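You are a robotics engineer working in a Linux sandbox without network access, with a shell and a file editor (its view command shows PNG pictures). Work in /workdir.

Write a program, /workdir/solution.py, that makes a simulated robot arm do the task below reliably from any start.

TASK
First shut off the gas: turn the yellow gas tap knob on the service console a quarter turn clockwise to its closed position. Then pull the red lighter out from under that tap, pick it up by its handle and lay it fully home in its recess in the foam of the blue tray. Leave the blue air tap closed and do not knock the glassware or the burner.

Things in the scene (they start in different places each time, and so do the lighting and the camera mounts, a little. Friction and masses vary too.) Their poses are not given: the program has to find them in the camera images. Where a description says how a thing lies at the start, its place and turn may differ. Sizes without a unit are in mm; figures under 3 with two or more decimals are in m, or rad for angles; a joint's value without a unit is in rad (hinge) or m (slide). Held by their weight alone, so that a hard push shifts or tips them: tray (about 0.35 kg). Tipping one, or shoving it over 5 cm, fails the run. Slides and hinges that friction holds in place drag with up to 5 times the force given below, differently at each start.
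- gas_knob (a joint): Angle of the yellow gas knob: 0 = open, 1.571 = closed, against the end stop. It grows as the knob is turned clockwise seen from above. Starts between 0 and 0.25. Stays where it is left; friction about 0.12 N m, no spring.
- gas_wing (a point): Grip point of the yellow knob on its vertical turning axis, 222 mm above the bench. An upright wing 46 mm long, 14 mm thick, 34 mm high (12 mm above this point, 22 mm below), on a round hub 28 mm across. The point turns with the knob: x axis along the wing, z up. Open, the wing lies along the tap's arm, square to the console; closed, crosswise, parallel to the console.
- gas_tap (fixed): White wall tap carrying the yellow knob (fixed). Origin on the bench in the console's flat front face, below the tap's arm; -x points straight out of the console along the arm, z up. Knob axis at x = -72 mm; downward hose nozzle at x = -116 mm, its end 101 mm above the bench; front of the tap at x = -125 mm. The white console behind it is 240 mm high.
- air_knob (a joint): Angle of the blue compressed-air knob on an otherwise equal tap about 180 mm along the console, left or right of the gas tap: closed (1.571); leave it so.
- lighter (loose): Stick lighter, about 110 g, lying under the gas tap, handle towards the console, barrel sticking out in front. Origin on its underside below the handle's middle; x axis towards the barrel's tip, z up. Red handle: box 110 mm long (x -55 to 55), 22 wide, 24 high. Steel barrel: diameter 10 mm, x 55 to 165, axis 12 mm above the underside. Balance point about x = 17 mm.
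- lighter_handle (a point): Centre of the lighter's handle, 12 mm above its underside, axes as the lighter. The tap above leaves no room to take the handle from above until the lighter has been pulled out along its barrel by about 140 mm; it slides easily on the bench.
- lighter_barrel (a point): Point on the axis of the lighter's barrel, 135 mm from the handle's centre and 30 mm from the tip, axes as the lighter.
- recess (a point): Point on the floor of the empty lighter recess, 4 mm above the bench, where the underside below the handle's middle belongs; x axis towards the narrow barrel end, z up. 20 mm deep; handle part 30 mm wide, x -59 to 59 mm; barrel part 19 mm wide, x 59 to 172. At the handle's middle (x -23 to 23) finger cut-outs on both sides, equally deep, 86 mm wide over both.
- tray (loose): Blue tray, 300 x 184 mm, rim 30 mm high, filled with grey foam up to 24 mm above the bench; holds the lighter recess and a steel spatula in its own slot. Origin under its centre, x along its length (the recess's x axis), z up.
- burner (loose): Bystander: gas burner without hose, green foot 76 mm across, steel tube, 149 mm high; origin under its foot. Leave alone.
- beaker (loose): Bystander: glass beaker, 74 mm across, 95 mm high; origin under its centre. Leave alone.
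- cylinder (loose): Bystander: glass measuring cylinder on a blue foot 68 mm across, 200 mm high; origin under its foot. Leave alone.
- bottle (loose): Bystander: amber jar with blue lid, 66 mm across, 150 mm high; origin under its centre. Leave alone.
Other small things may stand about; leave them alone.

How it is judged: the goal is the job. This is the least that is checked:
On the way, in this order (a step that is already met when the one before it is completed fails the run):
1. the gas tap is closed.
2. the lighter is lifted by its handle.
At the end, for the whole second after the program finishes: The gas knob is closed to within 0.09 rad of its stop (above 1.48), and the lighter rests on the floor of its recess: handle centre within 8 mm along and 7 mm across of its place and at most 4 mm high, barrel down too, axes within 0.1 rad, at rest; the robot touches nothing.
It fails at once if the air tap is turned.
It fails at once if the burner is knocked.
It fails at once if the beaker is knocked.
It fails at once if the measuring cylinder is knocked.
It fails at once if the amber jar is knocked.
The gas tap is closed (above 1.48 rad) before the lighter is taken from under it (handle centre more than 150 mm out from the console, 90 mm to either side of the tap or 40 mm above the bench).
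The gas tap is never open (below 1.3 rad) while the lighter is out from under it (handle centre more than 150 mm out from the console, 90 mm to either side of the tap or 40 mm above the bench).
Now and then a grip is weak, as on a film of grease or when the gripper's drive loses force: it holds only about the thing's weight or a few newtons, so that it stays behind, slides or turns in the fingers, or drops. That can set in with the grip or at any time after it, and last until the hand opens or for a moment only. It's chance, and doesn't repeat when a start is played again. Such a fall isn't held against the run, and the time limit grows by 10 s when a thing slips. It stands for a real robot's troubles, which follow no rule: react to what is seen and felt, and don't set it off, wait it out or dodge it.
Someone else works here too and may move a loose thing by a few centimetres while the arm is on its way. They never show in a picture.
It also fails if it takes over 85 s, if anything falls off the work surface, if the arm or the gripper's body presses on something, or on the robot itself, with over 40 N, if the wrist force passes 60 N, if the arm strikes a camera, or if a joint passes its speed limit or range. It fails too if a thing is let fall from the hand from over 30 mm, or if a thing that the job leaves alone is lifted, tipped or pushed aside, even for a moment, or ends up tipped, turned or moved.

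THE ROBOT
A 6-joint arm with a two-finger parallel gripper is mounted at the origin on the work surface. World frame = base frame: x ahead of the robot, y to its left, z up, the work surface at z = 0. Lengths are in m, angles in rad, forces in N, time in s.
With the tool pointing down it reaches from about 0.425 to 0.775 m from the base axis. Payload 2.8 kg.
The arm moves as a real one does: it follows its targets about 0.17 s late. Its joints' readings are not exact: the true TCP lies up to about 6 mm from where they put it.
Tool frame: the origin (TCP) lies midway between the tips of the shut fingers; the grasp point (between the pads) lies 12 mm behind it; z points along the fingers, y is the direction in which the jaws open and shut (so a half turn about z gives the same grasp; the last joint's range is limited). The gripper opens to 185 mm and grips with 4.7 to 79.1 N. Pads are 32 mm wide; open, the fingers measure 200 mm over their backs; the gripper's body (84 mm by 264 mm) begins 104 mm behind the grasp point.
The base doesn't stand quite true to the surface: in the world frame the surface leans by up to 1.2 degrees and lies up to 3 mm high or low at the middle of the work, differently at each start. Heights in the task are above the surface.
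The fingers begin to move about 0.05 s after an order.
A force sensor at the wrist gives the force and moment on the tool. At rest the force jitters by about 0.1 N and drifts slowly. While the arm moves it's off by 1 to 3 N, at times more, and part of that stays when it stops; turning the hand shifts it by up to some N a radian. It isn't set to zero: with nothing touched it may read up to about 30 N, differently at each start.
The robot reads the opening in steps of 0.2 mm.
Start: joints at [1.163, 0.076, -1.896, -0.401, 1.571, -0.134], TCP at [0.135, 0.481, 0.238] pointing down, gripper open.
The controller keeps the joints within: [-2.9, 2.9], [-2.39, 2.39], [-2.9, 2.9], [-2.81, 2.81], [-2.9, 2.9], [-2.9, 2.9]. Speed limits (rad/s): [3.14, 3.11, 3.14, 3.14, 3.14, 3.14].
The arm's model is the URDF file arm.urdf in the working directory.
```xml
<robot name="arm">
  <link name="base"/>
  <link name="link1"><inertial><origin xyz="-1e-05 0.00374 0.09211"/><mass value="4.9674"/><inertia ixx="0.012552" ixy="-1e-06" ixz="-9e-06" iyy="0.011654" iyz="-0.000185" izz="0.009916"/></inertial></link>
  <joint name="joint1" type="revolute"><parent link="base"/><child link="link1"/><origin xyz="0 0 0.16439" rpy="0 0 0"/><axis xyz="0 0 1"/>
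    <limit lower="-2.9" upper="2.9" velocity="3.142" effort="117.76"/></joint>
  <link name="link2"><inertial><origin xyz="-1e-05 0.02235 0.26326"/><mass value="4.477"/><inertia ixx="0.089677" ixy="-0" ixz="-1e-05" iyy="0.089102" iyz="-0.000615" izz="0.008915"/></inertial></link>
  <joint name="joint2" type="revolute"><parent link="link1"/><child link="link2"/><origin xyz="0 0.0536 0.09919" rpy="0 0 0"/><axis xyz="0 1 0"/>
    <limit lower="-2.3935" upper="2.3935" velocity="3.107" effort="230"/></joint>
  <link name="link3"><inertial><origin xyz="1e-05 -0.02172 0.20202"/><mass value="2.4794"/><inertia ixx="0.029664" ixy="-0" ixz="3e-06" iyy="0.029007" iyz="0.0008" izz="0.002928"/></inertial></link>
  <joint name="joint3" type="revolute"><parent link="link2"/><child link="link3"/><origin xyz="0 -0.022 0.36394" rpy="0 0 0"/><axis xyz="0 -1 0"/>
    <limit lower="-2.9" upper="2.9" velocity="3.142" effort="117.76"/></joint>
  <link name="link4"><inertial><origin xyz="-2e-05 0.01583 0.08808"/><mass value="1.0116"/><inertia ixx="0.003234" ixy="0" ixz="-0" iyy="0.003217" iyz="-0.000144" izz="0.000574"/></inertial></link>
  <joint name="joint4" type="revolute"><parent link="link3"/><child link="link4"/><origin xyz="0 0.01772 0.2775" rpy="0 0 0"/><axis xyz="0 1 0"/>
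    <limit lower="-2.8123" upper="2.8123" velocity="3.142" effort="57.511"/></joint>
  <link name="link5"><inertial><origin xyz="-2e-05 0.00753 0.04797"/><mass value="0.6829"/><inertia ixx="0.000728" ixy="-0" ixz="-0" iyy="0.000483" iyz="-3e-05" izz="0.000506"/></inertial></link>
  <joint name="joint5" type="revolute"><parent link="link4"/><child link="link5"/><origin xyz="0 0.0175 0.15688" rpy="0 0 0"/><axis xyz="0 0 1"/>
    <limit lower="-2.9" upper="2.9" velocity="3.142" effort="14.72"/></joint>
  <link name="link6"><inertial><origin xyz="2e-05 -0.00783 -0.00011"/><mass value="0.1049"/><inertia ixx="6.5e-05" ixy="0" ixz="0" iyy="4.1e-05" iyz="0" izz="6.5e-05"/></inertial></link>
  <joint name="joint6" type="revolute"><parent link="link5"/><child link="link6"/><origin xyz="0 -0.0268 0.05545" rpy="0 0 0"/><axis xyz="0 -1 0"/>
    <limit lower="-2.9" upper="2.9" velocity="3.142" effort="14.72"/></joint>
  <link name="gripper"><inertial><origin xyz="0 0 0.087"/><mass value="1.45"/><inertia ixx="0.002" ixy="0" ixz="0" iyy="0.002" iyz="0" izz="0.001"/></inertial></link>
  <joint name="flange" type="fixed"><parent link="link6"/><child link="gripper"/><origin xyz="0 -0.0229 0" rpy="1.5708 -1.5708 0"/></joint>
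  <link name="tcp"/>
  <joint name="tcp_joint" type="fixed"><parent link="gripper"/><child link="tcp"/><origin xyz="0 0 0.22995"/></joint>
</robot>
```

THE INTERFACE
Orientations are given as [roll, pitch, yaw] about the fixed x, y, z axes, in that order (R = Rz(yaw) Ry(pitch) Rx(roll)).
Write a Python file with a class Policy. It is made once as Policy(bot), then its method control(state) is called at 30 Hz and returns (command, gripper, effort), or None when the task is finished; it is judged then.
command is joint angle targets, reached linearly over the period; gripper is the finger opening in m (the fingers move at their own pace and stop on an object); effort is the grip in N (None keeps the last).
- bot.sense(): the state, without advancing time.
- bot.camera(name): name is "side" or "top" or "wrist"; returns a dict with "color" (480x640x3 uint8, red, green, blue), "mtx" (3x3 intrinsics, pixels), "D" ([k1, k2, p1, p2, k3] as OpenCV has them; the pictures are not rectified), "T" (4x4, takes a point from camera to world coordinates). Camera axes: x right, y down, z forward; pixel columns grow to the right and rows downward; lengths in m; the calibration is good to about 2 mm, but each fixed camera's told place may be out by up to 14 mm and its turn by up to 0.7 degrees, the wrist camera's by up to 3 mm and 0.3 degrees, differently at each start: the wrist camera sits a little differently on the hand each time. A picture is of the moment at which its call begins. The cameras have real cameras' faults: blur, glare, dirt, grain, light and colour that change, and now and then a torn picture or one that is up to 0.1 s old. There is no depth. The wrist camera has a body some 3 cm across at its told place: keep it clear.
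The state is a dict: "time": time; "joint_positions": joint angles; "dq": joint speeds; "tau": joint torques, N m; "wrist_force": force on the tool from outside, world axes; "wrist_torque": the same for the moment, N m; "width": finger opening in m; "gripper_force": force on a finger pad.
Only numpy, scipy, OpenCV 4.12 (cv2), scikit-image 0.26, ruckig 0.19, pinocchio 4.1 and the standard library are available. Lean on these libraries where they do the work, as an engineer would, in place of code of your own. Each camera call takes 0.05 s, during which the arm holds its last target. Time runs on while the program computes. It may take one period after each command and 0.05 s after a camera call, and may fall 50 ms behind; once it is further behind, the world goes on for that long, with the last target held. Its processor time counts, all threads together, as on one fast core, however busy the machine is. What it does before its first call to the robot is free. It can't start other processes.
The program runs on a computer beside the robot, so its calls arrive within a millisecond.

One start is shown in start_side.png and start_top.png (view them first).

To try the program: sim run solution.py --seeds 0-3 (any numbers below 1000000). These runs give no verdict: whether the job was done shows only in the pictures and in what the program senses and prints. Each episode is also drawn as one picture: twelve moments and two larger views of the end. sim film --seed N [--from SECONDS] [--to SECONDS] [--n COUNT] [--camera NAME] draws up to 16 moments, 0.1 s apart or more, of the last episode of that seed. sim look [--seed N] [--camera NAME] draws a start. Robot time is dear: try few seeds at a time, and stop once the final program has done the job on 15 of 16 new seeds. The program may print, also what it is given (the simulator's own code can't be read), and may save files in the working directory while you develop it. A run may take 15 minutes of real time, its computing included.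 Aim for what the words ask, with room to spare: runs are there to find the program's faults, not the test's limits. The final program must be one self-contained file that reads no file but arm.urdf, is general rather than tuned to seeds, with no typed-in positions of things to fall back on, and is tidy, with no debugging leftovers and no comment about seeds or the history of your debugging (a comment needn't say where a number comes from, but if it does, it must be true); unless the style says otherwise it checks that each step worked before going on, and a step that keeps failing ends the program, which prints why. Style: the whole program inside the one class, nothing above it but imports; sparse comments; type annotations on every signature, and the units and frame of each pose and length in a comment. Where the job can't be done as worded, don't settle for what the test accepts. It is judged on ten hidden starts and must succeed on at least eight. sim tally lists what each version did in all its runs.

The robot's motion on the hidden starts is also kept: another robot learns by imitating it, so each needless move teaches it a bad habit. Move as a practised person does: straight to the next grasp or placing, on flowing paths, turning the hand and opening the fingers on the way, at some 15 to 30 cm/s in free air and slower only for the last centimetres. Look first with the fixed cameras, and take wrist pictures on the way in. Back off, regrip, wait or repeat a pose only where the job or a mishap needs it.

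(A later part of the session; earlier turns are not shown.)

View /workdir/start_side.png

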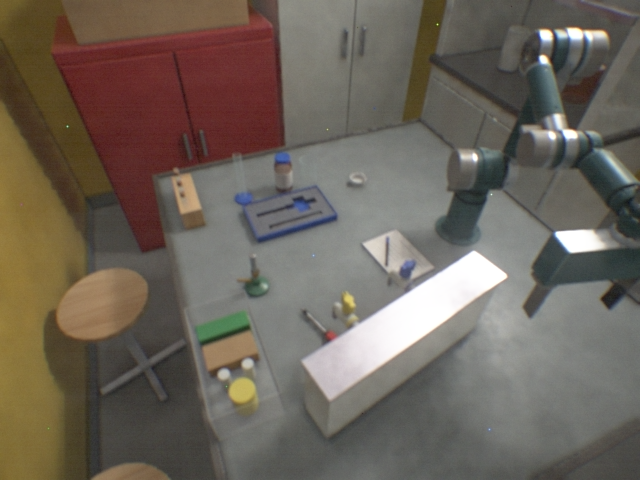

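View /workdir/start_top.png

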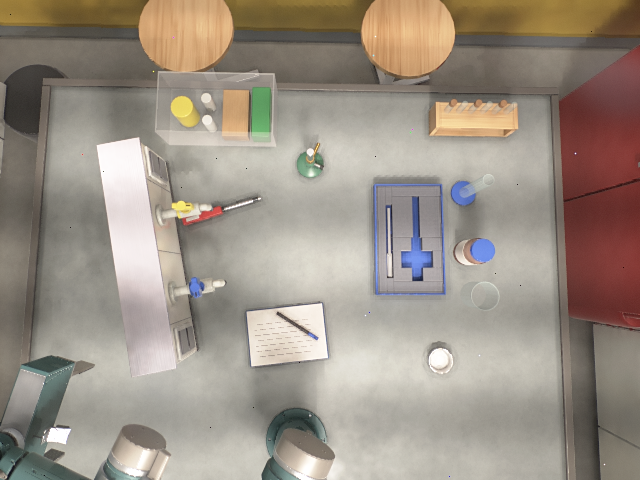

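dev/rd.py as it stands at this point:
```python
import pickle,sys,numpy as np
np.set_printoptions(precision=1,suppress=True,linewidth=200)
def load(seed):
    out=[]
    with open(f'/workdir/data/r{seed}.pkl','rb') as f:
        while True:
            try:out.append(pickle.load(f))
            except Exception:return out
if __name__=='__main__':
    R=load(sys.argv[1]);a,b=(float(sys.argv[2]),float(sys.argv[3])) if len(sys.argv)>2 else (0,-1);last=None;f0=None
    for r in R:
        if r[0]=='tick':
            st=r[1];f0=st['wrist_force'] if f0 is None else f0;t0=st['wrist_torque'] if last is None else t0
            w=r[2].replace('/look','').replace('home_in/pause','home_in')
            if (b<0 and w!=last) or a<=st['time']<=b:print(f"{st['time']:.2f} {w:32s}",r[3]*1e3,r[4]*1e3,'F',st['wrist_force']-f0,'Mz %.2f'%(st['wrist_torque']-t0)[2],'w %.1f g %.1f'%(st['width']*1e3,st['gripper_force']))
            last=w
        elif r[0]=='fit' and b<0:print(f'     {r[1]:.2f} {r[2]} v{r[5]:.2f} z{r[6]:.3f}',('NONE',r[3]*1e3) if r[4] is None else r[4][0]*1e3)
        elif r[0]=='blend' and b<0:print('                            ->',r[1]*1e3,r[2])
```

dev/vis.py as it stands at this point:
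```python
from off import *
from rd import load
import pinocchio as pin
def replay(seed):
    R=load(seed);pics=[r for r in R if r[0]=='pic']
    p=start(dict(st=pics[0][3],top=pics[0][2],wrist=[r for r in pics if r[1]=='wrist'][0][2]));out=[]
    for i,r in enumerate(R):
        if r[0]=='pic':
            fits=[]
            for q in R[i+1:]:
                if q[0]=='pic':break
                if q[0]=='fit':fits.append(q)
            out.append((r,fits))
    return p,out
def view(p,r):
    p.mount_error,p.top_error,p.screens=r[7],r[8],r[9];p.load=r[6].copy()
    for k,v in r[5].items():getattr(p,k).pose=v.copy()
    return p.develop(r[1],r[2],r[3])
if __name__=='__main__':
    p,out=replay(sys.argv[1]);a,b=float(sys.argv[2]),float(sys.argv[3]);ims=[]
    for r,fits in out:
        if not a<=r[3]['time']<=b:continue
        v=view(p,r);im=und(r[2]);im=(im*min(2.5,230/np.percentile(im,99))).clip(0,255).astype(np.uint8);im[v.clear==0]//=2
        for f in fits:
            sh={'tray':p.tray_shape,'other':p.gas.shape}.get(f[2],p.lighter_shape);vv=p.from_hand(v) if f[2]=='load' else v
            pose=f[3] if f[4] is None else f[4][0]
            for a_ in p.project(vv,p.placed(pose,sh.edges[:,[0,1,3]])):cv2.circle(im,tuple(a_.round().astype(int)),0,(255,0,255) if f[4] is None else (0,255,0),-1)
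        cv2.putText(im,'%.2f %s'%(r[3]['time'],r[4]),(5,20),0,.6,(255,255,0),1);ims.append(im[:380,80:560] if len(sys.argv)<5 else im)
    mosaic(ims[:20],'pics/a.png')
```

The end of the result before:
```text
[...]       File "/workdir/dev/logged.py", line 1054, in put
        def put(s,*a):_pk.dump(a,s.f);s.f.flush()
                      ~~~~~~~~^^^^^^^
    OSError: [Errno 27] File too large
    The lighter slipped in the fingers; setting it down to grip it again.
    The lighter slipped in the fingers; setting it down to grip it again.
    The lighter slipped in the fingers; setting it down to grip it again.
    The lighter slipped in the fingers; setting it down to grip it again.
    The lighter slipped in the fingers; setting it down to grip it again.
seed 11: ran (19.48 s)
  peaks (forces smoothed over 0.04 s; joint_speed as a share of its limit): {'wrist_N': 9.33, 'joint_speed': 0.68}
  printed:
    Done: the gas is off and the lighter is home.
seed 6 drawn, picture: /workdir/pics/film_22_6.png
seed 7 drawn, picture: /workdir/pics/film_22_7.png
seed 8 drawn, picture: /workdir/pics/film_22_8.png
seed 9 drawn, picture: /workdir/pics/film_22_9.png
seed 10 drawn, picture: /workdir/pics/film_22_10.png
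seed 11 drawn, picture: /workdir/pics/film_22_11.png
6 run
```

```bash
cd /workdir; wc -l solution.py; grep -n "    def " solution.py | awk '{print $3}' | cut -d'(' -f1 | sort | uniq -d; for s in 6 7 8 9 10 11; do echo == $s; python dev/rd.py $s | grep " load" | head -12 | cut -c1-100; done
cat > dev/pk.py <<'E'
from rd import *
for s in sys.argv[1:]:
    T=[r for r in load(s) if r[0]=='tick'];f0=T[0][1]['wrist_force'];d={}
    for r in T:
        k=r[2].split('/')[0]+('/turn' if 'turn' in r[2] else '');f=r[1]['wrist_force']-f0
        if np.linalg.norm(f)>d.get(k,(0,))[0]:d[k]=(np.linalg.norm(f).round(1),round(r[1]['time'],2),f)
    print(s,{k:'%.0f@%.2f %s'%v for k,v in d.items() if v[0]>6})
E
python dev/pk.py 6 7 8 9 10 11; python dev/vis.py 10 12 17
```

View /workdir/pics/a.png

```text
1045 solution.py
== 6
     14.76 load v0.12 z0.048 ('NONE', array([-3.6,  0. , -6. ,  0. , 25. ,  0. ]))
     15.04 load v0.24 z0.060 ('NONE', array([ -4.5,   0. ,  -6. ,   0. , -25. ,   0. ]))
     20.62 load v0.13 z0.047 [-1.2 -0.9 -6.4  0.2 42.   9.7]
     20.91 load v0.24 z0.060 [-1.6  0.2 -6.4  0.4 47.4  5. ]
     20.99 load v0.26 z0.059 [-0.6  0.1 -6.4  1.1 23.4 12.6]
     21.18 load v0.27 z0.059 [-1.  -0.3 -6.4  0.4 41.6  6.8]
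     21.36 load v0.24 z0.060 [-1.5 -0.  -6.2  0.5 35.3  3.4]
     21.54 load v0.12 z0.058 [-0.6  0.3 -6.3  0.9 50.6  2. ]
     21.73 load v0.08 z0.048 ('NONE', array([ -3.2,   0. ,  -6. ,   0. , -75. ,   0. ]))
== 7
     14.14 load v0.12 z0.047 [-2.  -0.4 -6.3 -0.  24.7  8.6]
     14.43 load v0.24 z0.059 [-1.3 -0.4 -6.1  0.1  8.6  7.2]
     14.71 load v0.27 z0.059 [-1.8 -0.4 -6.2  0.1 36.5  9.8]
     14.99 load v0.27 z0.059 [-1.5 -0.4 -6.2  0.2 35.7  9.4]
     15.28 load v0.27 z0.060 [-1.1  0.8 -6.4  0.7 47.5  3.5]
     15.36 load v0.27 z0.061 [-1.5 -0.1 -6.2  0.2 43.7  8.4]
     15.54 load v0.27 z0.060 [-1.3  0.6 -6.3  0.4 46.8  3.5]
     15.72 load v0.26 z0.061 [ -4.3   0.3  -5.9   0.4 -43.1  -4.7]
     15.91 load v0.14 z0.061 [ -4.2   0.   -6.2   0.6 -46.3  -2.6]
     16.09 load v0.03 z0.061 [-1.2  0.3 -6.3  0.4 43.1  2.8]
     16.27 load v0.01 z0.059 [-1.2  0.1 -6.3  0.4 44.   6.9]
     16.46 load v0.03 z0.058 [-1.1  0.4 -6.3  0.3 37.2  0.1]
== 8
     14.97 load v0.14 z0.044 [ -3.3  -0.4  -6.2   0.7 -77.6 -14. ]
     15.25 load v0.24 z0.060 [ -3.3  -0.2  -6.3   0.7 -52.5  -8.4]
     15.33 load v0.26 z0.059 [-1.5 -0.4 -6.4  0.6 13.6  0.4]
     15.52 load v0.27 z0.060 [ -3.9  -0.7  -6.2   0.1 -74.2  -6.8]
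     15.70 load v0.27 z0.060 [-1.3 -0.  -6.3  0.2 15.  -3.9]
     15.88 load v0.22 z0.060 [-1.2 -0.6 -6.4  0.4 11.3  7.6]
     16.07 load v0.09 z0.060 ('NONE', array([  -3.3,    0. ,   -6. ,    0. , -100. ,    0. ]))
     16.25 load v0.09 z0.050 ('NONE', array([ 0.8,  0. , -6. ,  0. , 75. ,  0. ]))
     22.95 load v0.12 z0.048 [  -0.4   -0.4   -6.4    0.4 -117.6   -1.2]
     23.23 load v0.24 z0.060 [  -0.7   -0.5   -6.2    0.3 -110.4   -0.2]
     23.32 load v0.26 z0.060 [  -0.7   -0.    -6.2    0.1 -112.1   -3.7]
     23.50 load v0.27 z0.060 [  -0.8    0.1   -6.2    0.3 -109.5   -4. ]
== 9
     14.30 load v0.13 z0.045 [-2.2 -0.4 -6.2  0.1 28.2  4.8]
     14.58 load v0.24 z0.060 [-1.6 -0.4 -6.1  0.4 20.8  4.1]
     14.87 load v0.27 z0.059 [-1.5 -0.1 -6.3  0.7 22.6  2.9]
     15.15 load v0.27 z0.059 [-1.8 -0.4 -6.2  0.5  6.5  2.1]
     15.23 load v0.27 z0.059 [-2.6 -0.2 -6.2  0.7 57.1  6.3]
     15.42 load v0.27 z0.061 [-1.5  0.1 -6.1  0.8 20.1  0.1]
     15.60 load v0.28 z0.061 [-1.9 -0.1 -6.1  0.4  8.6  0.5]
     15.78 load v0.28 z0.061 [-1.8  0.4 -6.2  0.5 11.4 -2.4]
     15.97 load v0.16 z0.062 [-1.2  0.  -6.3  0.6  5.8  4.9]
     16.15 load v0.06 z0.060 [-1.3  0.1 -6.3  0.6 21.4  1.5]
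     16.33 load v0.07 z0.049 [-1.5  0.1 -6.2  0.5 13.5 -2. ]
== 10
     13.95 load v0.12 z0.048 ('NONE', array([  -4.6,    0. ,   -6. ,    0. , -100. ,    0. ]))
     14.23 load v0.24 z0.060 ('NONE', array([  -4.6,    0. ,   -6. ,    0. , -100. ,    0. ]))
     19.33 load v0.13 z0.047 ('NONE', array([ -3.2,   0. ,  -6. ,   0. , -75. ,   0. ]))
     19.62 load v0.23 z0.058 [  1.    0.6  -6.4   1.1 -14.5  -7.6]
     19.90 load v0.27 z0.060 ('NONE', array([   2.4,    0. ,   -6. ,    0. , -100. ,    0. ]))
     19.98 load v0.27 z0.060 ('NONE', array([  -3.6,    0. ,   -6. ,    0. , -100. ,    0. ]))
     26.78 load v0.12 z0.047 ('NONE', array([  -4.6,    0. ,   -6. ,    0. , -100. ,    0. ]))
     27.07 load v0.23 z0.058 ('NONE', array([  -4.6,    0. ,   -6. ,    0. , -100. ,    0. ]))
     32.73 load v0.13 z0.047 [  -4.3   -0.8   -6.1   -0.1 -100.6  -10.8]
     33.02 load v0.23 z0.058 ('NONE', array([ -2.9,   0. ,  -6. ,   0. , -75. ,   0. ]))
     33.30 load v0.27 z0.060 ('NONE', array([ -0.1,   0. ,  -6. ,   0. , -25. ,   0. ]))
     39.65 load v0.12 z0.047 ('NONE', array([ -3.2,   0. ,  -6. ,   0. , -75. ,   0. ]))
== 11
     14.32 load v0.13 z0.046 ('NONE', array([ -3.2,   0. ,  -6. ,   0. , -75. ,   0. ]))
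     14.60 load v0.24 z0.059 [  -3.5   -0.5   -6.    -0.1 -104.6   -7.3]
     14.88 load v0.28 z0.059 [-1.4  0.4 -6.2  0.5  4.3 -2.5]
     15.17 load v0.28 z0.059 [-1.4  0.4 -6.4  0.5 -3.  -1.8]
     15.45 load v0.28 z0.060 [-1.1  0.4 -6.4  0.6 12.3  0.4]
     15.53 load v0.26 z0.061 [-1.2  0.5 -6.   0.5 11.8 -0.3]
     15.72 load v0.25 z0.060 [ -0.8   0.2  -6.5   0.6 -14.8   7.6]
     15.90 load v0.29 z0.060 [-1.3  0.3 -6.3  0.6  5.3  1.3]
     16.08 load v0.22 z0.060 [-1.3  0.6 -6.3  0.4 -3.9 -0.8]
     16.27 load v0.07 z0.056 [-1.3  0.5 -6.2  0.2  1.7 -0.8]
     16.45 load v0.08 z0.044 [ -0.9   0.4  -6.3   0.4 -14.3  -8.4]
6 {'shut_gas': '14@6.51 [10.4  2.7 -8.8]', 'shut_gas/turn': '23@5.74 [-14.6  -6.5  16. ]'}
7 {'shut_gas': '14@5.88 [ 8.5  6.9 -8.4]', 'shut_gas/turn': '31@5.08 [-19.2  -9.1  22.4]'}
8 {'shut_gas': '8@6.82 [ 6.3 -3.8  2. ]', 'shut_gas/turn': '12@5.95 [10.8 -0.6 -5.5]', 'pull_out': '7@11.28 [1.7 4.7 4.3]', 'stow': '41@29.52 [-9.8  8.1 38.7]'}
9 {'shut_gas': '9@6.40 [ 1.9 -4.8  7.5]', 'shut_gas/turn': '15@5.73 [13.9 -2.8  5.1]'}
10 {'shut_gas': '8@5.53 [4.4 6.5 1.1]', 'shut_gas/turn': '34@3.40 [ 29.7   5.5 -15.2]', 'stow': '8@42.25 [-1.7  0.3  8.1]'}
11 {'shut_gas': '6@6.27 [ 0.5 -5.1  3.5]', 'shut_gas/turn': '10@4.83 [ 8.6  1.8 -4.1]', 'pull_out': '7@10.30 [1.9 1.7 7. ]'}
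```

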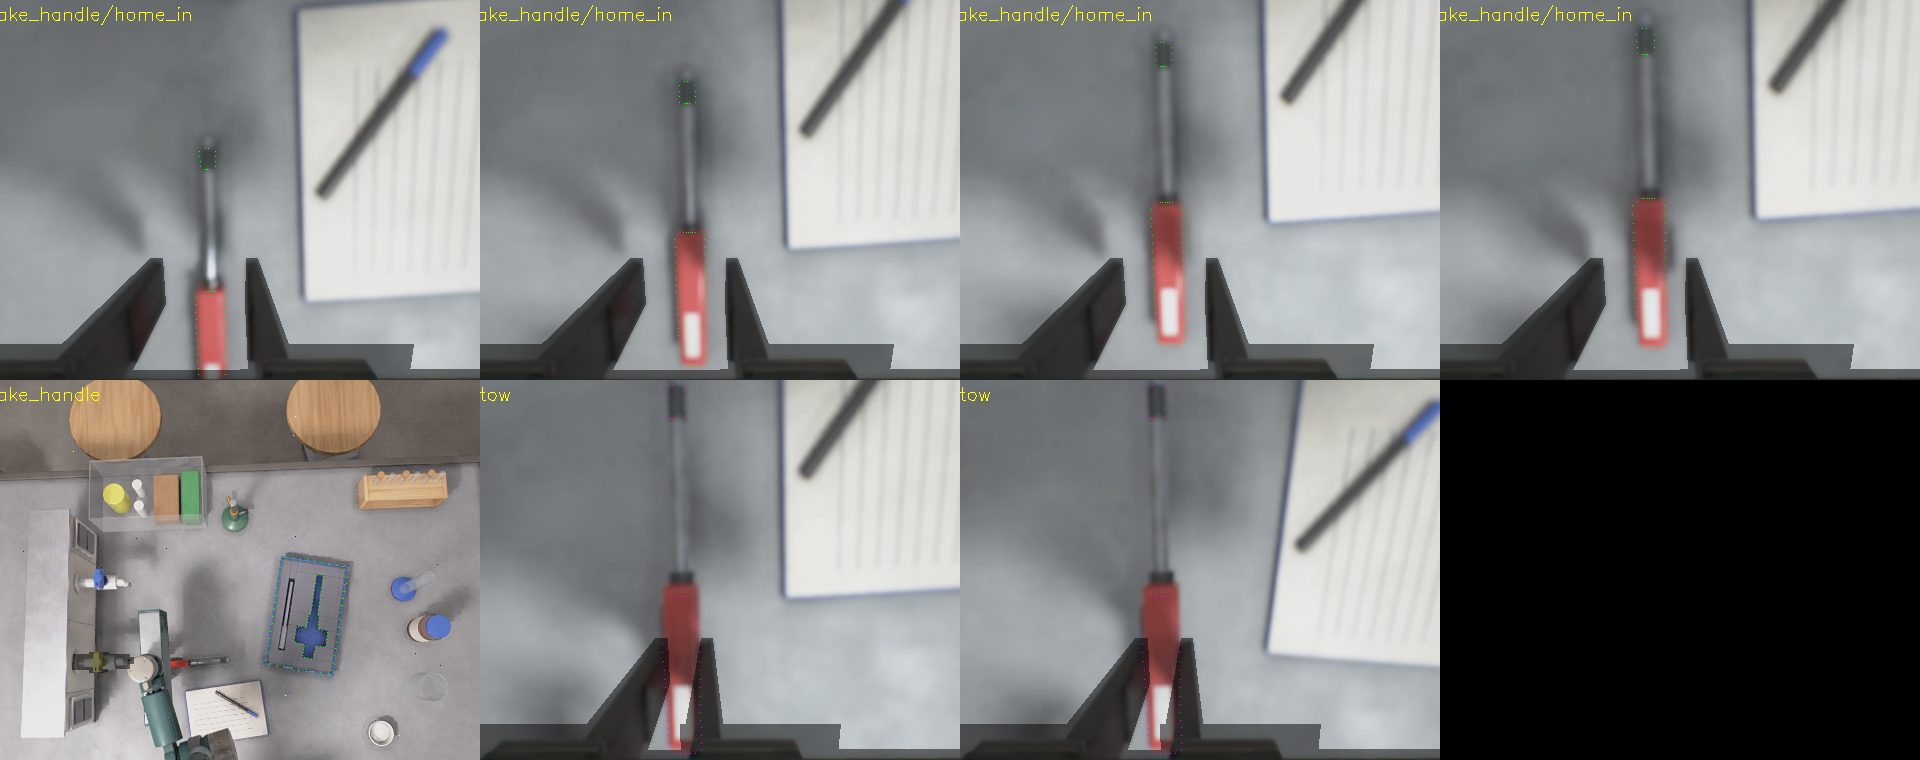

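```bash
cd /workdir; cat > dev/kn.py <<'E'
from rd import *
for s in sys.argv[1:]:
    T=[r for r in load(s) if r[0]=='tick' and 'turn' in r[2]];a=T[0];y=a[3][3];R=np.array([[np.cos(y),np.sin(y),0],[-np.sin(y),np.cos(y),0],[0,0,1]])
    print(s,'drift',R@(T[-1][3]-a[3])[:3]*1e3,'z',round(a[3][2]*1e3,1))
    for r in T[8:70:7]+T[-1:]:print('    %.2f turn %.2f'%(r[1]['time'],y-r[4][3]),'cmd',R@(r[3]-a[3])[:3]*1e3,'act',R@(r[4]-a[3])[:3]*1e3,'F',R@(r[1]['wrist_force']-a[1]['wrist_force']),'Mz %.2f w %.1f g %.0f'%((r[1]['wrist_torque']-a[1]['wrist_torque'])[2],r[1]['width']*1e3,r[1]['gripper_force']))
E
python dev/kn.py 6 7 8 9 10 11; for s in 6 7 10; do python dev/rd.py $s | sed -n '2,/turn_knob/p' | cut -c1-120; done; python dev/vis.py 10 1 3.5
```

View /workdir/pics/a.png

```text
6 drift [-0.5  1.6  1.9] z 214.8
    4.47 turn 0.00 cmd [0. 0. 0.] act [-0.2 -0.2  0.3] F [-0.2 -0.2 -0.1] Mz -0.01 w 22.3 g 0
    4.71 turn -0.00 cmd [-0.   0.1  0.1] act [0.1 0.  0.2] F [-4.1  9.1  9.9] Mz 0.25 w 14.1 g 30
    4.94 turn 0.01 cmd [-0.1  0.3  0.4] act [0.1 0.  0.2] F [-4.7  8.6  9.7] Mz 0.38 w 14.1 g 30
    5.17 turn 0.17 cmd [-0.2  0.5  0.6] act [0.  0.  0.2] F [-5.9  9.2 10. ] Mz 0.31 w 14.1 g 30
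    5.41 turn 0.43 cmd [-0.3  0.7  0.9] act [0.  0.1 0.2] F [-6.9 10.8 11.3] Mz 0.19 w 14.1 g 30
    5.64 turn 0.71 cmd [-0.4  1.   1.3] act [0.  0.1 0.1] F [-4.9 13.  15.5] Mz 0.02 w 14.1 g 30
    5.88 turn 0.99 cmd [-0.5  1.4  1.6] act [0.  0.3 0.2] F [-4.1  8.7  9.8] Mz -0.11 w 14.1 g 30
    6.11 turn 1.25 cmd [-0.5  1.5  1.8] act [0.  0.4 0.2] F [-2.1  6.9  6.5] Mz -0.27 w 13.9 g 30
    6.34 turn 1.38 cmd [-0.5  1.6  1.9] act [0.1 0.5 0.2] F [-3.   3.3  4.6] Mz 0.38 w 14.3 g 30
    6.44 turn 1.39 cmd [-0.5  1.6  1.9] act [0.1 0.5 0.3] F [-0.9 -3.8 -1.1] Mz 0.49 w 14.6 g 31
7 drift [-0.3  1.6  1.7] z 213.2
    3.77 turn -0.00 cmd [0. 0. 0.] act [ 0.1 -0.2  0.4] F [-0.   0.1 -0.1] Mz -0.00 w 22.3 g 0
    4.01 turn 0.00 cmd [0. 0. 0.] act [ 0.1 -0.3  0.3] F [ 0.1 -2.4 -0.9] Mz -0.38 w 13.9 g 30
    4.24 turn 0.01 cmd [-0. -0.  0.] act [ 0.1 -0.3  0.3] F [ 0.3 -3.3 -1.5] Mz 0.49 w 13.9 g 30
    4.47 turn 0.17 cmd [-0. -0.  0.] act [ 0.1 -0.2  0.3] F [-0.9  3.6  5.7] Mz 0.47 w 13.9 g 30
    4.71 turn 0.43 cmd [-0.1  0.2  0.3] act [0.3 0.1 0.2] F [-6.5 13.  15.3] Mz 0.45 w 13.9 g 30
    4.94 turn 0.71 cmd [-0.2  0.7  0.8] act [0.5 0.3 0.2] F [-7.3 20.2 18.9] Mz 0.41 w 13.9 g 30
    5.17 turn 0.99 cmd [-0.4  1.3  1.4] act [0.8 0.5 0.2] F [-7.  17.3 16.6] Mz 0.38 w 13.9 g 30
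    5.41 turn 1.26 cmd [-0.4  1.6  1.7] act [1.  0.8 0.2] F [-1.   7.8  7.5] Mz 0.31 w 13.9 g 30
    5.64 turn 1.42 cmd [-0.4  1.7  1.7] act [1.2 0.9 0.3] F [1.2 3.6 3.1] Mz 0.41 w 13.9 g 30
    5.81 turn 1.44 cmd [-0.3  1.6  1.7] act [1.1 1.1 0.4] F [ 4.9 -9.2 -8.4] Mz 0.86 w 14.4 g 31
8 drift [-0.1 -0.4  0.3] z 211.7
    4.62 turn -0.00 cmd [0. 0. 0.] act [ 0.1 -0.1  0.4] F [-0.1 -0.1  0.3] Mz -0.02 w 22.3 g 0
    4.85 turn 0.00 cmd [0.  0.1 0.1] act [0.1 0.  0.3] F [-2.2  8.   7.7] Mz -0.26 w 13.9 g 30
    5.08 turn 0.01 cmd [0.  0.3 0.2] act [0.1 0.  0.3] F [-3.1  8.5  7.3] Mz 0.30 w 13.9 g 30
    5.32 turn 0.17 cmd [0.  0.4 0.3] act [ 0.  -0.1  0.4] F [-2.2  3.6  5.1] Mz 0.30 w 13.9 g 30
    5.55 turn 0.43 cmd [-0.   0.4  0.4] act [-0.1 -0.2  0.4] F [-2.5 -3.  -0.2] Mz 0.31 w 13.9 g 30
    5.78 turn 0.71 cmd [-0.   0.3  0.3] act [-0.3 -0.4  0.4] F [-1.  -8.5 -4.4] Mz 0.30 w 13.9 g 30
    6.02 turn 0.99 cmd [-0.   0.   0.3] act [-0.5 -0.5  0.4] F [-2.9 -8.5 -2.2] Mz 0.31 w 13.9 g 30
    6.25 turn 1.27 cmd [-0.  -0.1  0.3] act [-0.7 -0.6  0.4] F [-3.2 -7.1 -0.2] Mz 0.30 w 13.9 g 30
    6.48 turn 1.51 cmd [-0.1 -0.3  0.3] act [-1.  -0.7  0.4] F [-5.3 -5.9  2.2] Mz 0.28 w 13.9 g 30
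    6.75 turn 1.59 cmd [-0.1 -0.4  0.3] act [-1.  -0.7  0.4] F [-4.3 -5.5  2.2] Mz 1.22 w 14.6 g 31
9 drift [ 0.1 -1.4  0.6] z 212.5
    4.37 turn -0.00 cmd [0. 0. 0.] act [ 0.1 -0.1  0.4] F [0.4 0.1 0.1] Mz 0.01 w 22.3 g 0
    4.60 turn 0.00 cmd [ 0. -0.  0.] act [ 0.  -0.5  0.4] F [ 1.6 -0.9  2.4] Mz -0.33 w 14.3 g 30
    4.83 turn 0.02 cmd [ 0. -0.  0.] act [-0.  -0.5  0.4] F [-0.4  0.4  3.5] Mz 0.09 w 13.9 g 30
    5.07 turn 0.17 cmd [ 0.  -0.1  0. ] act [-0.  -0.6  0.4] F [ 2.7 -9.  -0.9] Mz 0.48 w 13.9 g 30
    5.30 turn 0.43 cmd [ 0.1 -0.4  0. ] act [-0.2 -1.   0.4] F [  2.2 -12.9  -1.2] Mz 0.53 w 13.9 g 30
    5.53 turn 0.71 cmd [ 0.1 -0.7  0. ] act [-0.5 -1.5  0.4] F [  2.  -12.8   3.6] Mz 0.56 w 13.9 g 30
    5.77 turn 0.99 cmd [ 0.2 -1.1  0.1] act [-1.  -1.8  0.4] F [  0.3 -13.    6.5] Mz 0.59 w 13.9 g 30
    6.00 turn 1.26 cmd [ 0.2 -1.4  0.2] act [-1.5 -2.1  0.4] F [-2.8 -8.7  8.8] Mz 0.60 w 13.9 g 30
    6.23 turn 1.40 cmd [ 0.1 -1.4  0.5] act [-1.6 -2.2  0.3] F [-4.5 -3.4  8.9] Mz 1.30 w 14.4 g 31
    6.37 turn 1.41 cmd [ 0.1 -1.4  0.6] act [-1.6 -2.2  0.3] F [-4.5 -2.8  8. ] Mz 1.43 w 14.8 g 31
10 drift [ 0.8 -1.4  0.9] z 213.3
    3.37 turn 0.00 cmd [0. 0. 0.] act [ 0.1 -0.1  0.4] F [ 0.  -0.1  0.1] Mz -0.00 w 22.3 g 0
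    3.60 turn 0.00 cmd [ 0.2 -0.7 -0.3] act [-0.2 -2.3  0.7] F [ 10.2 -17.6  -6.3] Mz -0.34 w 14.3 g 30
    3.83 turn 0.01 cmd [ 0.4 -1.1 -0.3] act [-0.2 -2.3  0.6] F [  6.9 -12.3   2.9] Mz 0.03 w 13.9 g 30
    4.07 turn 0.16 cmd [ 0.5 -1.3 -0.2] act [-0.1 -2.3  0.5] F [ 5.2 -6.6  7.9] Mz 0.40 w 13.9 g 30
    4.30 turn 0.43 cmd [ 0.6 -1.3  0.1] act [ 0.  -2.2  0.5] F [ 3.1 -1.4 11.9] Mz 0.27 w 13.9 g 30
    4.53 turn 0.70 cmd [ 0.6 -1.3  0.4] act [ 0.2 -2.   0.5] F [ 2.  -0.1 11.2] Mz 0.09 w 13.9 g 30
    4.77 turn 0.98 cmd [ 0.6 -1.3  0.6] act [ 0.3 -2.   0.5] F [3.2 0.8 8.2] Mz -0.12 w 13.9 g 30
    5.00 turn 1.26 cmd [ 0.6 -1.3  0.8] act [ 0.5 -1.9  0.5] F [ 3.9 -0.2  8.1] Mz -0.32 w 13.9 g 30
    5.23 turn 1.50 cmd [ 0.7 -1.3  0.9] act [ 0.6 -1.8  0.5] F [ 6.3 -3.7  2.5] Mz -0.49 w 13.9 g 30
    5.50 turn 1.59 cmd [ 0.8 -1.4  0.9] act [ 0.6 -1.7  0.5] F [ 6.9 -4.4  1.2] Mz 0.21 w 15.0 g 31
11 drift [ 0.1 -0.6  0.1] z 208.1
    4.13 turn -0.00 cmd [0. 0. 0.] act [ 0.1 -0.1  0.3] F [-0.4  0.1  0.3] Mz 0.00 w 22.3 g 0
    4.37 turn 0.00 cmd [ 0. -0.  0.] act [ 0.  -0.5  0.3] F [ 1.7 -1.6  0.5] Mz -0.34 w 13.9 g 30
    4.60 turn 0.01 cmd [ 0. -0.  0.] act [ 0.1 -0.5  0.3] F [ 3.8 -2.7 -1.2] Mz 0.46 w 13.9 g 30
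    4.83 turn 0.17 cmd [ 0.1 -0.1 -0. ] act [ 0.1 -0.5  0.3] F [ 5.5 -6.8 -3.9] Mz 0.48 w 13.9 g 30
    5.07 turn 0.43 cmd [ 0.1 -0.2 -0. ] act [ 0.  -0.8  0.3] F [ 2.3 -4.8 -0.1] Mz 0.49 w 13.9 g 30
    5.30 turn 0.71 cmd [ 0.2 -0.3 -0. ] act [-0.1 -1.   0.3] F [ 1.7 -6.5  0.7] Mz 0.48 w 13.9 g 30
    5.53 turn 0.99 cmd [ 0.2 -0.4 -0. ] act [-0.2 -1.2  0.3] F [ 2.  -5.4  3. ] Mz 0.47 w 13.9 g 30
    5.77 turn 1.27 cmd [ 0.2 -0.5 -0. ] act [-0.4 -1.3  0.3] F [-3.8 -4.2  3.1] Mz 0.43 w 13.9 g 30
    6.00 turn 1.49 cmd [ 0.1 -0.5  0.1] act [-0.5 -1.4  0.3] F [-5.8 -1.3  5.4] Mz 0.40 w 13.9 g 30
    6.23 turn 1.56 cmd [ 0.1 -0.6  0.1] act [-0.5 -1.4  0.2] F [-4.5 -2.8  3.7] Mz 1.09 w 14.4 g 31
     0.00 other v0.00 z0.238 [  136.    480.9   239.6 -3141.3     1.9  1297. ]
0.00 shut_gas/until                   [ 135.   480.9  237.8 1297. ] [ 135.   480.9  237.7 1297. ] F [0. 0. 0.] Mz 0.00 w
1.54 shut_gas/home_in                 [ 326.4  340.8  283.8 1553.6] [ 279.3  379.4  288.3 1490.3] F [ 1.3 -1.1  1.6] Mz 
     1.57 other v0.27 z0.288 ('NONE', array([ 460.7,  274.7,  222. ,    0. ,   -0. , 2029.5]))
     1.76 other v0.26 z0.287 ('NONE', array([ 442.7,  280.7,  222. ,    0. ,   -0. , 2179.5]))
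     1.94 other v0.27 z0.286 ('NONE', array([ 457.7,  259.7,  222. ,    0. ,   -0. , 2129.5]))
     2.12 other v0.26 z0.286 ('NONE', array([ 460.7,  268.7,  222. ,    0. ,   -0. , 1929.5]))
     2.31 other v0.18 z0.286 [ 460.5  249.2  222.    -3.8    5.3 1714.8]
                            -> [ 460.5  249.1  222.    -0.9    1.3 1714.9] 1
     2.49 other v0.04 z0.285 [ 463.7  248.1  222.    -0.3   -4.7 1633.7]
     2.67 other v0.02 z0.284 [ 461.6  249.   222.     3.8    1.5 1620.6]
                            -> [ 463.7  248.1  222.    -0.8    0.1 1633.8] 1
                            -> [ 462.5  249.   222.8    0.7    0.4 1628. ] 2
     2.86 other v0.00 z0.283 ('NONE', array([ 462.5,  249. ,  222.8,    0.7,    0.4, 1628. ]))
     3.04 other v0.01 z0.283 [ 461.4  248.7  222.8   18.2    5.1 1637.4]
                            -> [ 462.1  249.2  223.8    3.7    1.1 1631.3] 3
     3.23 other v0.03 z0.282 ('NONE', array([ 462.1,  249.2,  223.8,    3.7,    1.1, 1681.3]))
     3.41 other v0.09 z0.272 ('NONE', array([ 462.1,  249.2,  223.8,    3.7,    1.1, 1631.3]))
     3.59 other v0.09 z0.255 ('NONE', array([ 462.1,  249.2,  223.8,    3.7,    1.1, 1631.3]))
3.74 shut_gas/until                   [ 462.1  249.2  224.2 1631.3] [ 462.3  248.9  241.4 1630.6] F [-0.  -0.1 -0.6] Mz 
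4.21 shut_gas/turn_knob               [ 462.1  249.2  214.8 1631.3] [ 462.2  248.9  215.3 1630.6] F [-0.6  0.1  0.2] Mz 
     0.00 other v0.00 z0.238 [  134.7   481.4   238.4 -3141.3     1.9  1297. ]
0.00 shut_gas/until                   [ 135.   480.9  237.7 1297. ] [ 135.   480.9  237.7 1297. ] F [0. 0. 0.] Mz 0.00 w
1.21 shut_gas/home_in                 [ 257.6  399.4  284.1 1529.2] [ 208.6  436.1  288.8 1437.9] F [ 1.9 -0.4 -0.7] Mz 
     1.24 other v0.27 z0.289 ('NONE', array([ 392. ,  323. ,  222. ,    0. ,   -0. , 2239.4]))
     1.43 other v0.27 z0.288 ('NONE', array([ 380. ,  341. ,  222. ,    0. ,   -0. , 2089.4]))
     1.61 other v0.26 z0.288 ('NONE', array([ 392. ,  323. ,  222. ,    0. ,   -0. , 1989.4]))
     1.79 other v0.26 z0.286 ('NONE', array([ 395. ,  332. ,  222. ,    0. ,   -0. , 1939.4]))
     1.98 other v0.18 z0.286 [ 397.1  313.5  221.9    0.    -8.2 1736.7]
                            -> [ 397.1  313.4  222.     0.    -2.  1737.4] 1
     2.16 other v0.05 z0.285 [ 396.6  312.9  221.9   -5.6   -3.8 1748.1]
                            -> [ 396.8  313.2  222.    -0.9   -2.5 1743.4] 2
     2.34 other v0.02 z0.284 [ 396.4  313.4  222.    -7.6   -3.4 1736.6]
                            -> [ 396.5  313.4  222.2   -2.1   -2.6 1740.8] 3
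     2.52 other v0.04 z0.282 ('NONE', array([ 396.5,  313.4,  222.2,   -2.1,   -2.6, 1740.8]))
     2.71 other v0.10 z0.271 ('NONE', array([ 396.5,  313.4,  222.2,   -2.1,   -2.6, 1790.8]))
     2.89 other v0.09 z0.254 ('NONE', array([ 399.5,  316.4,  222.2,   -2.1,   -2.6, 1740.8]))
3.04 shut_gas/until                   [ 396.5  313.4  222.7 1740.8] [ 397.4  313.2  240.4 1739.9] F [-0.1  0.2  0.1] Mz 
3.51 shut_gas/turn_knob               [ 396.5  313.4  213.2 1740.8] [ 396.7  313.4  213.9 1740.6] F [-0.3  0.1 -0. ] Mz 
     0.00 other v0.00 z0.238 [  133.1   480.8   237.  -3141.3     1.9  1297. ]
0.00 shut_gas/until                   [ 135.   480.9  237.8 1297. ] [ 135.   480.9  237.7 1297. ] F [0. 0. 0.] Mz 0.00 w
1.17 shut_gas/home_in                 [ 270.4  403.   284.  1359.8] [ 219.5  436.   287.7 1337.5] F [-0.1 -1.8  1.7] Mz 
     1.20 other v0.27 z0.288 ('NONE', array([ 394.5,  346.5,  222. ,    0. ,   -0. , 1827.1]))
     1.38 other v0.26 z0.287 [ 412.9  314.5  222.1   -9.4   -2.5 1525.2]
                            -> [ 412.9  314.5  222.    -2.3   -0.4 1523.5] 1
     1.57 other v0.27 z0.286 ('NONE', array([ 412.9,  323.5,  222. ,   -2.3,   -0.4, 1973.5]))
     1.75 other v0.27 z0.285 [ 414.4  315.2  221.9    6.8   -6.3 1531.8]
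                            -> [ 413.3  315.3  222.3   -0.    -2.  1526.8] 2
     1.93 other v0.19 z0.285 ('NONE', array([ 416.3,  330.3,  222.3,   -0. ,   -2. , 1226.8]))
     2.12 other v0.07 z0.282 ('NONE', array([ 416.3,  315.3,  222.3,   -0. ,   -2. , 1476.8]))
     2.30 other v0.10 z0.273 ('NONE', array([ 416.3,  315.3,  222.3,   -0. ,   -2. , 1476.8]))
     2.48 other v0.09 z0.255 ('NONE', array([ 416.3,  315.3,  222.3,   -0. ,   -2. , 1526.8]))
2.63 shut_gas/until                   [ 413.3  315.3  222.8 1526.8] [ 413.2  316.   240.9 1527.8] F [ 0.4 -0.7 -0.6] Mz 
3.10 shut_gas/turn_knob               [ 413.3  315.3  213.3 1526.8] [ 413.2  315.4  214.1 1527. ] F [-0.1 -0.2 -0.1] Mz
```

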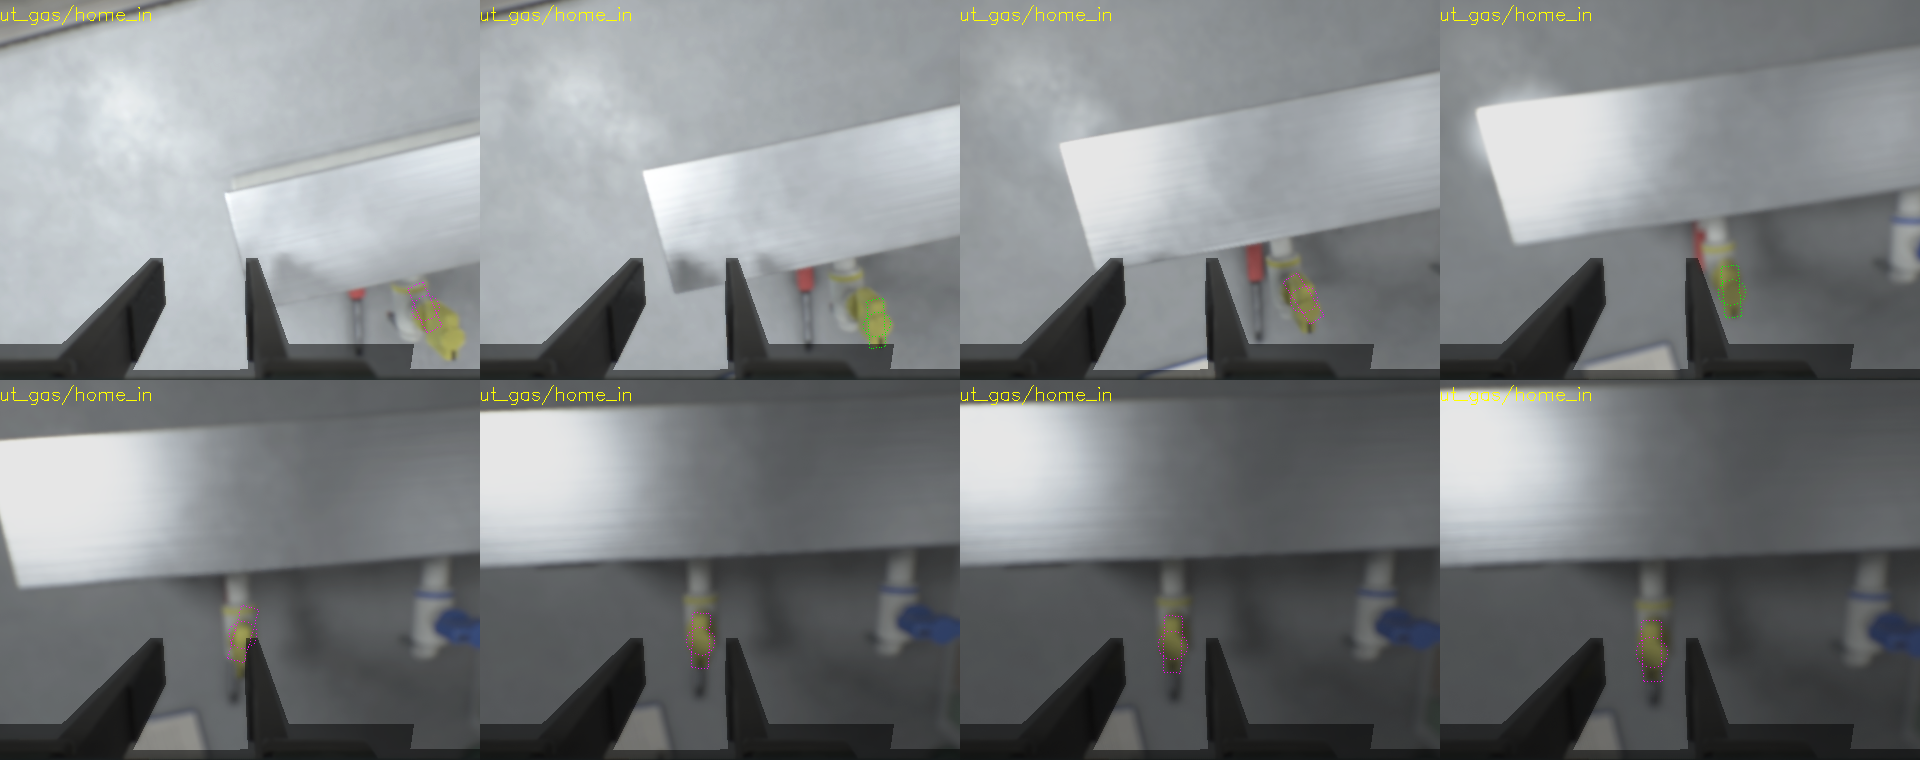

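```bash
cd /workdir; cat > dev/kv.py <<'E'
from vis import *
ims=[]
for s in sys.argv[1:]:
    p,out=replay(s);K=[(r,f) for r,f in out if r[4].startswith('shut_gas')]
    r,f=K[-2];v=view(p,r);pose=p.gas.pose.copy();pose[3:5]=0
    im=und(r[2]);c=p.project(v,pose[:3]).astype(int);m=im[c[1]-30:c[1]+30,c[0]-30:c[0]+30].max()
    im=(im*(255./m)).clip(0,255).astype(np.uint8)
    ims.append(draw(p,v,im,p.gas.shape,pose,5))
    t=v.tones[1];ims.append(draw(p,v,cv2.cvtColor(np.clip(t*220/t[c[1]-20:c[1]+20,c[0]-20:c[0]+20].max()+20,0,255).astype(np.uint8),cv2.COLOR_GRAY2RGB),p.gas.shape,pose,5))
    a=p.trace(v,p.gas.shape,pose,4);print(s,len(a[0]),a[4])
mosaic(ims,'pics/a.png',4)
E
python dev/kv.py 6 7 8 9 10 11
```

View /workdir/pics/a.png

```text
6 20 45
7 21 45
8 26 44
9 13 43
10 11 45
11 14 43
```

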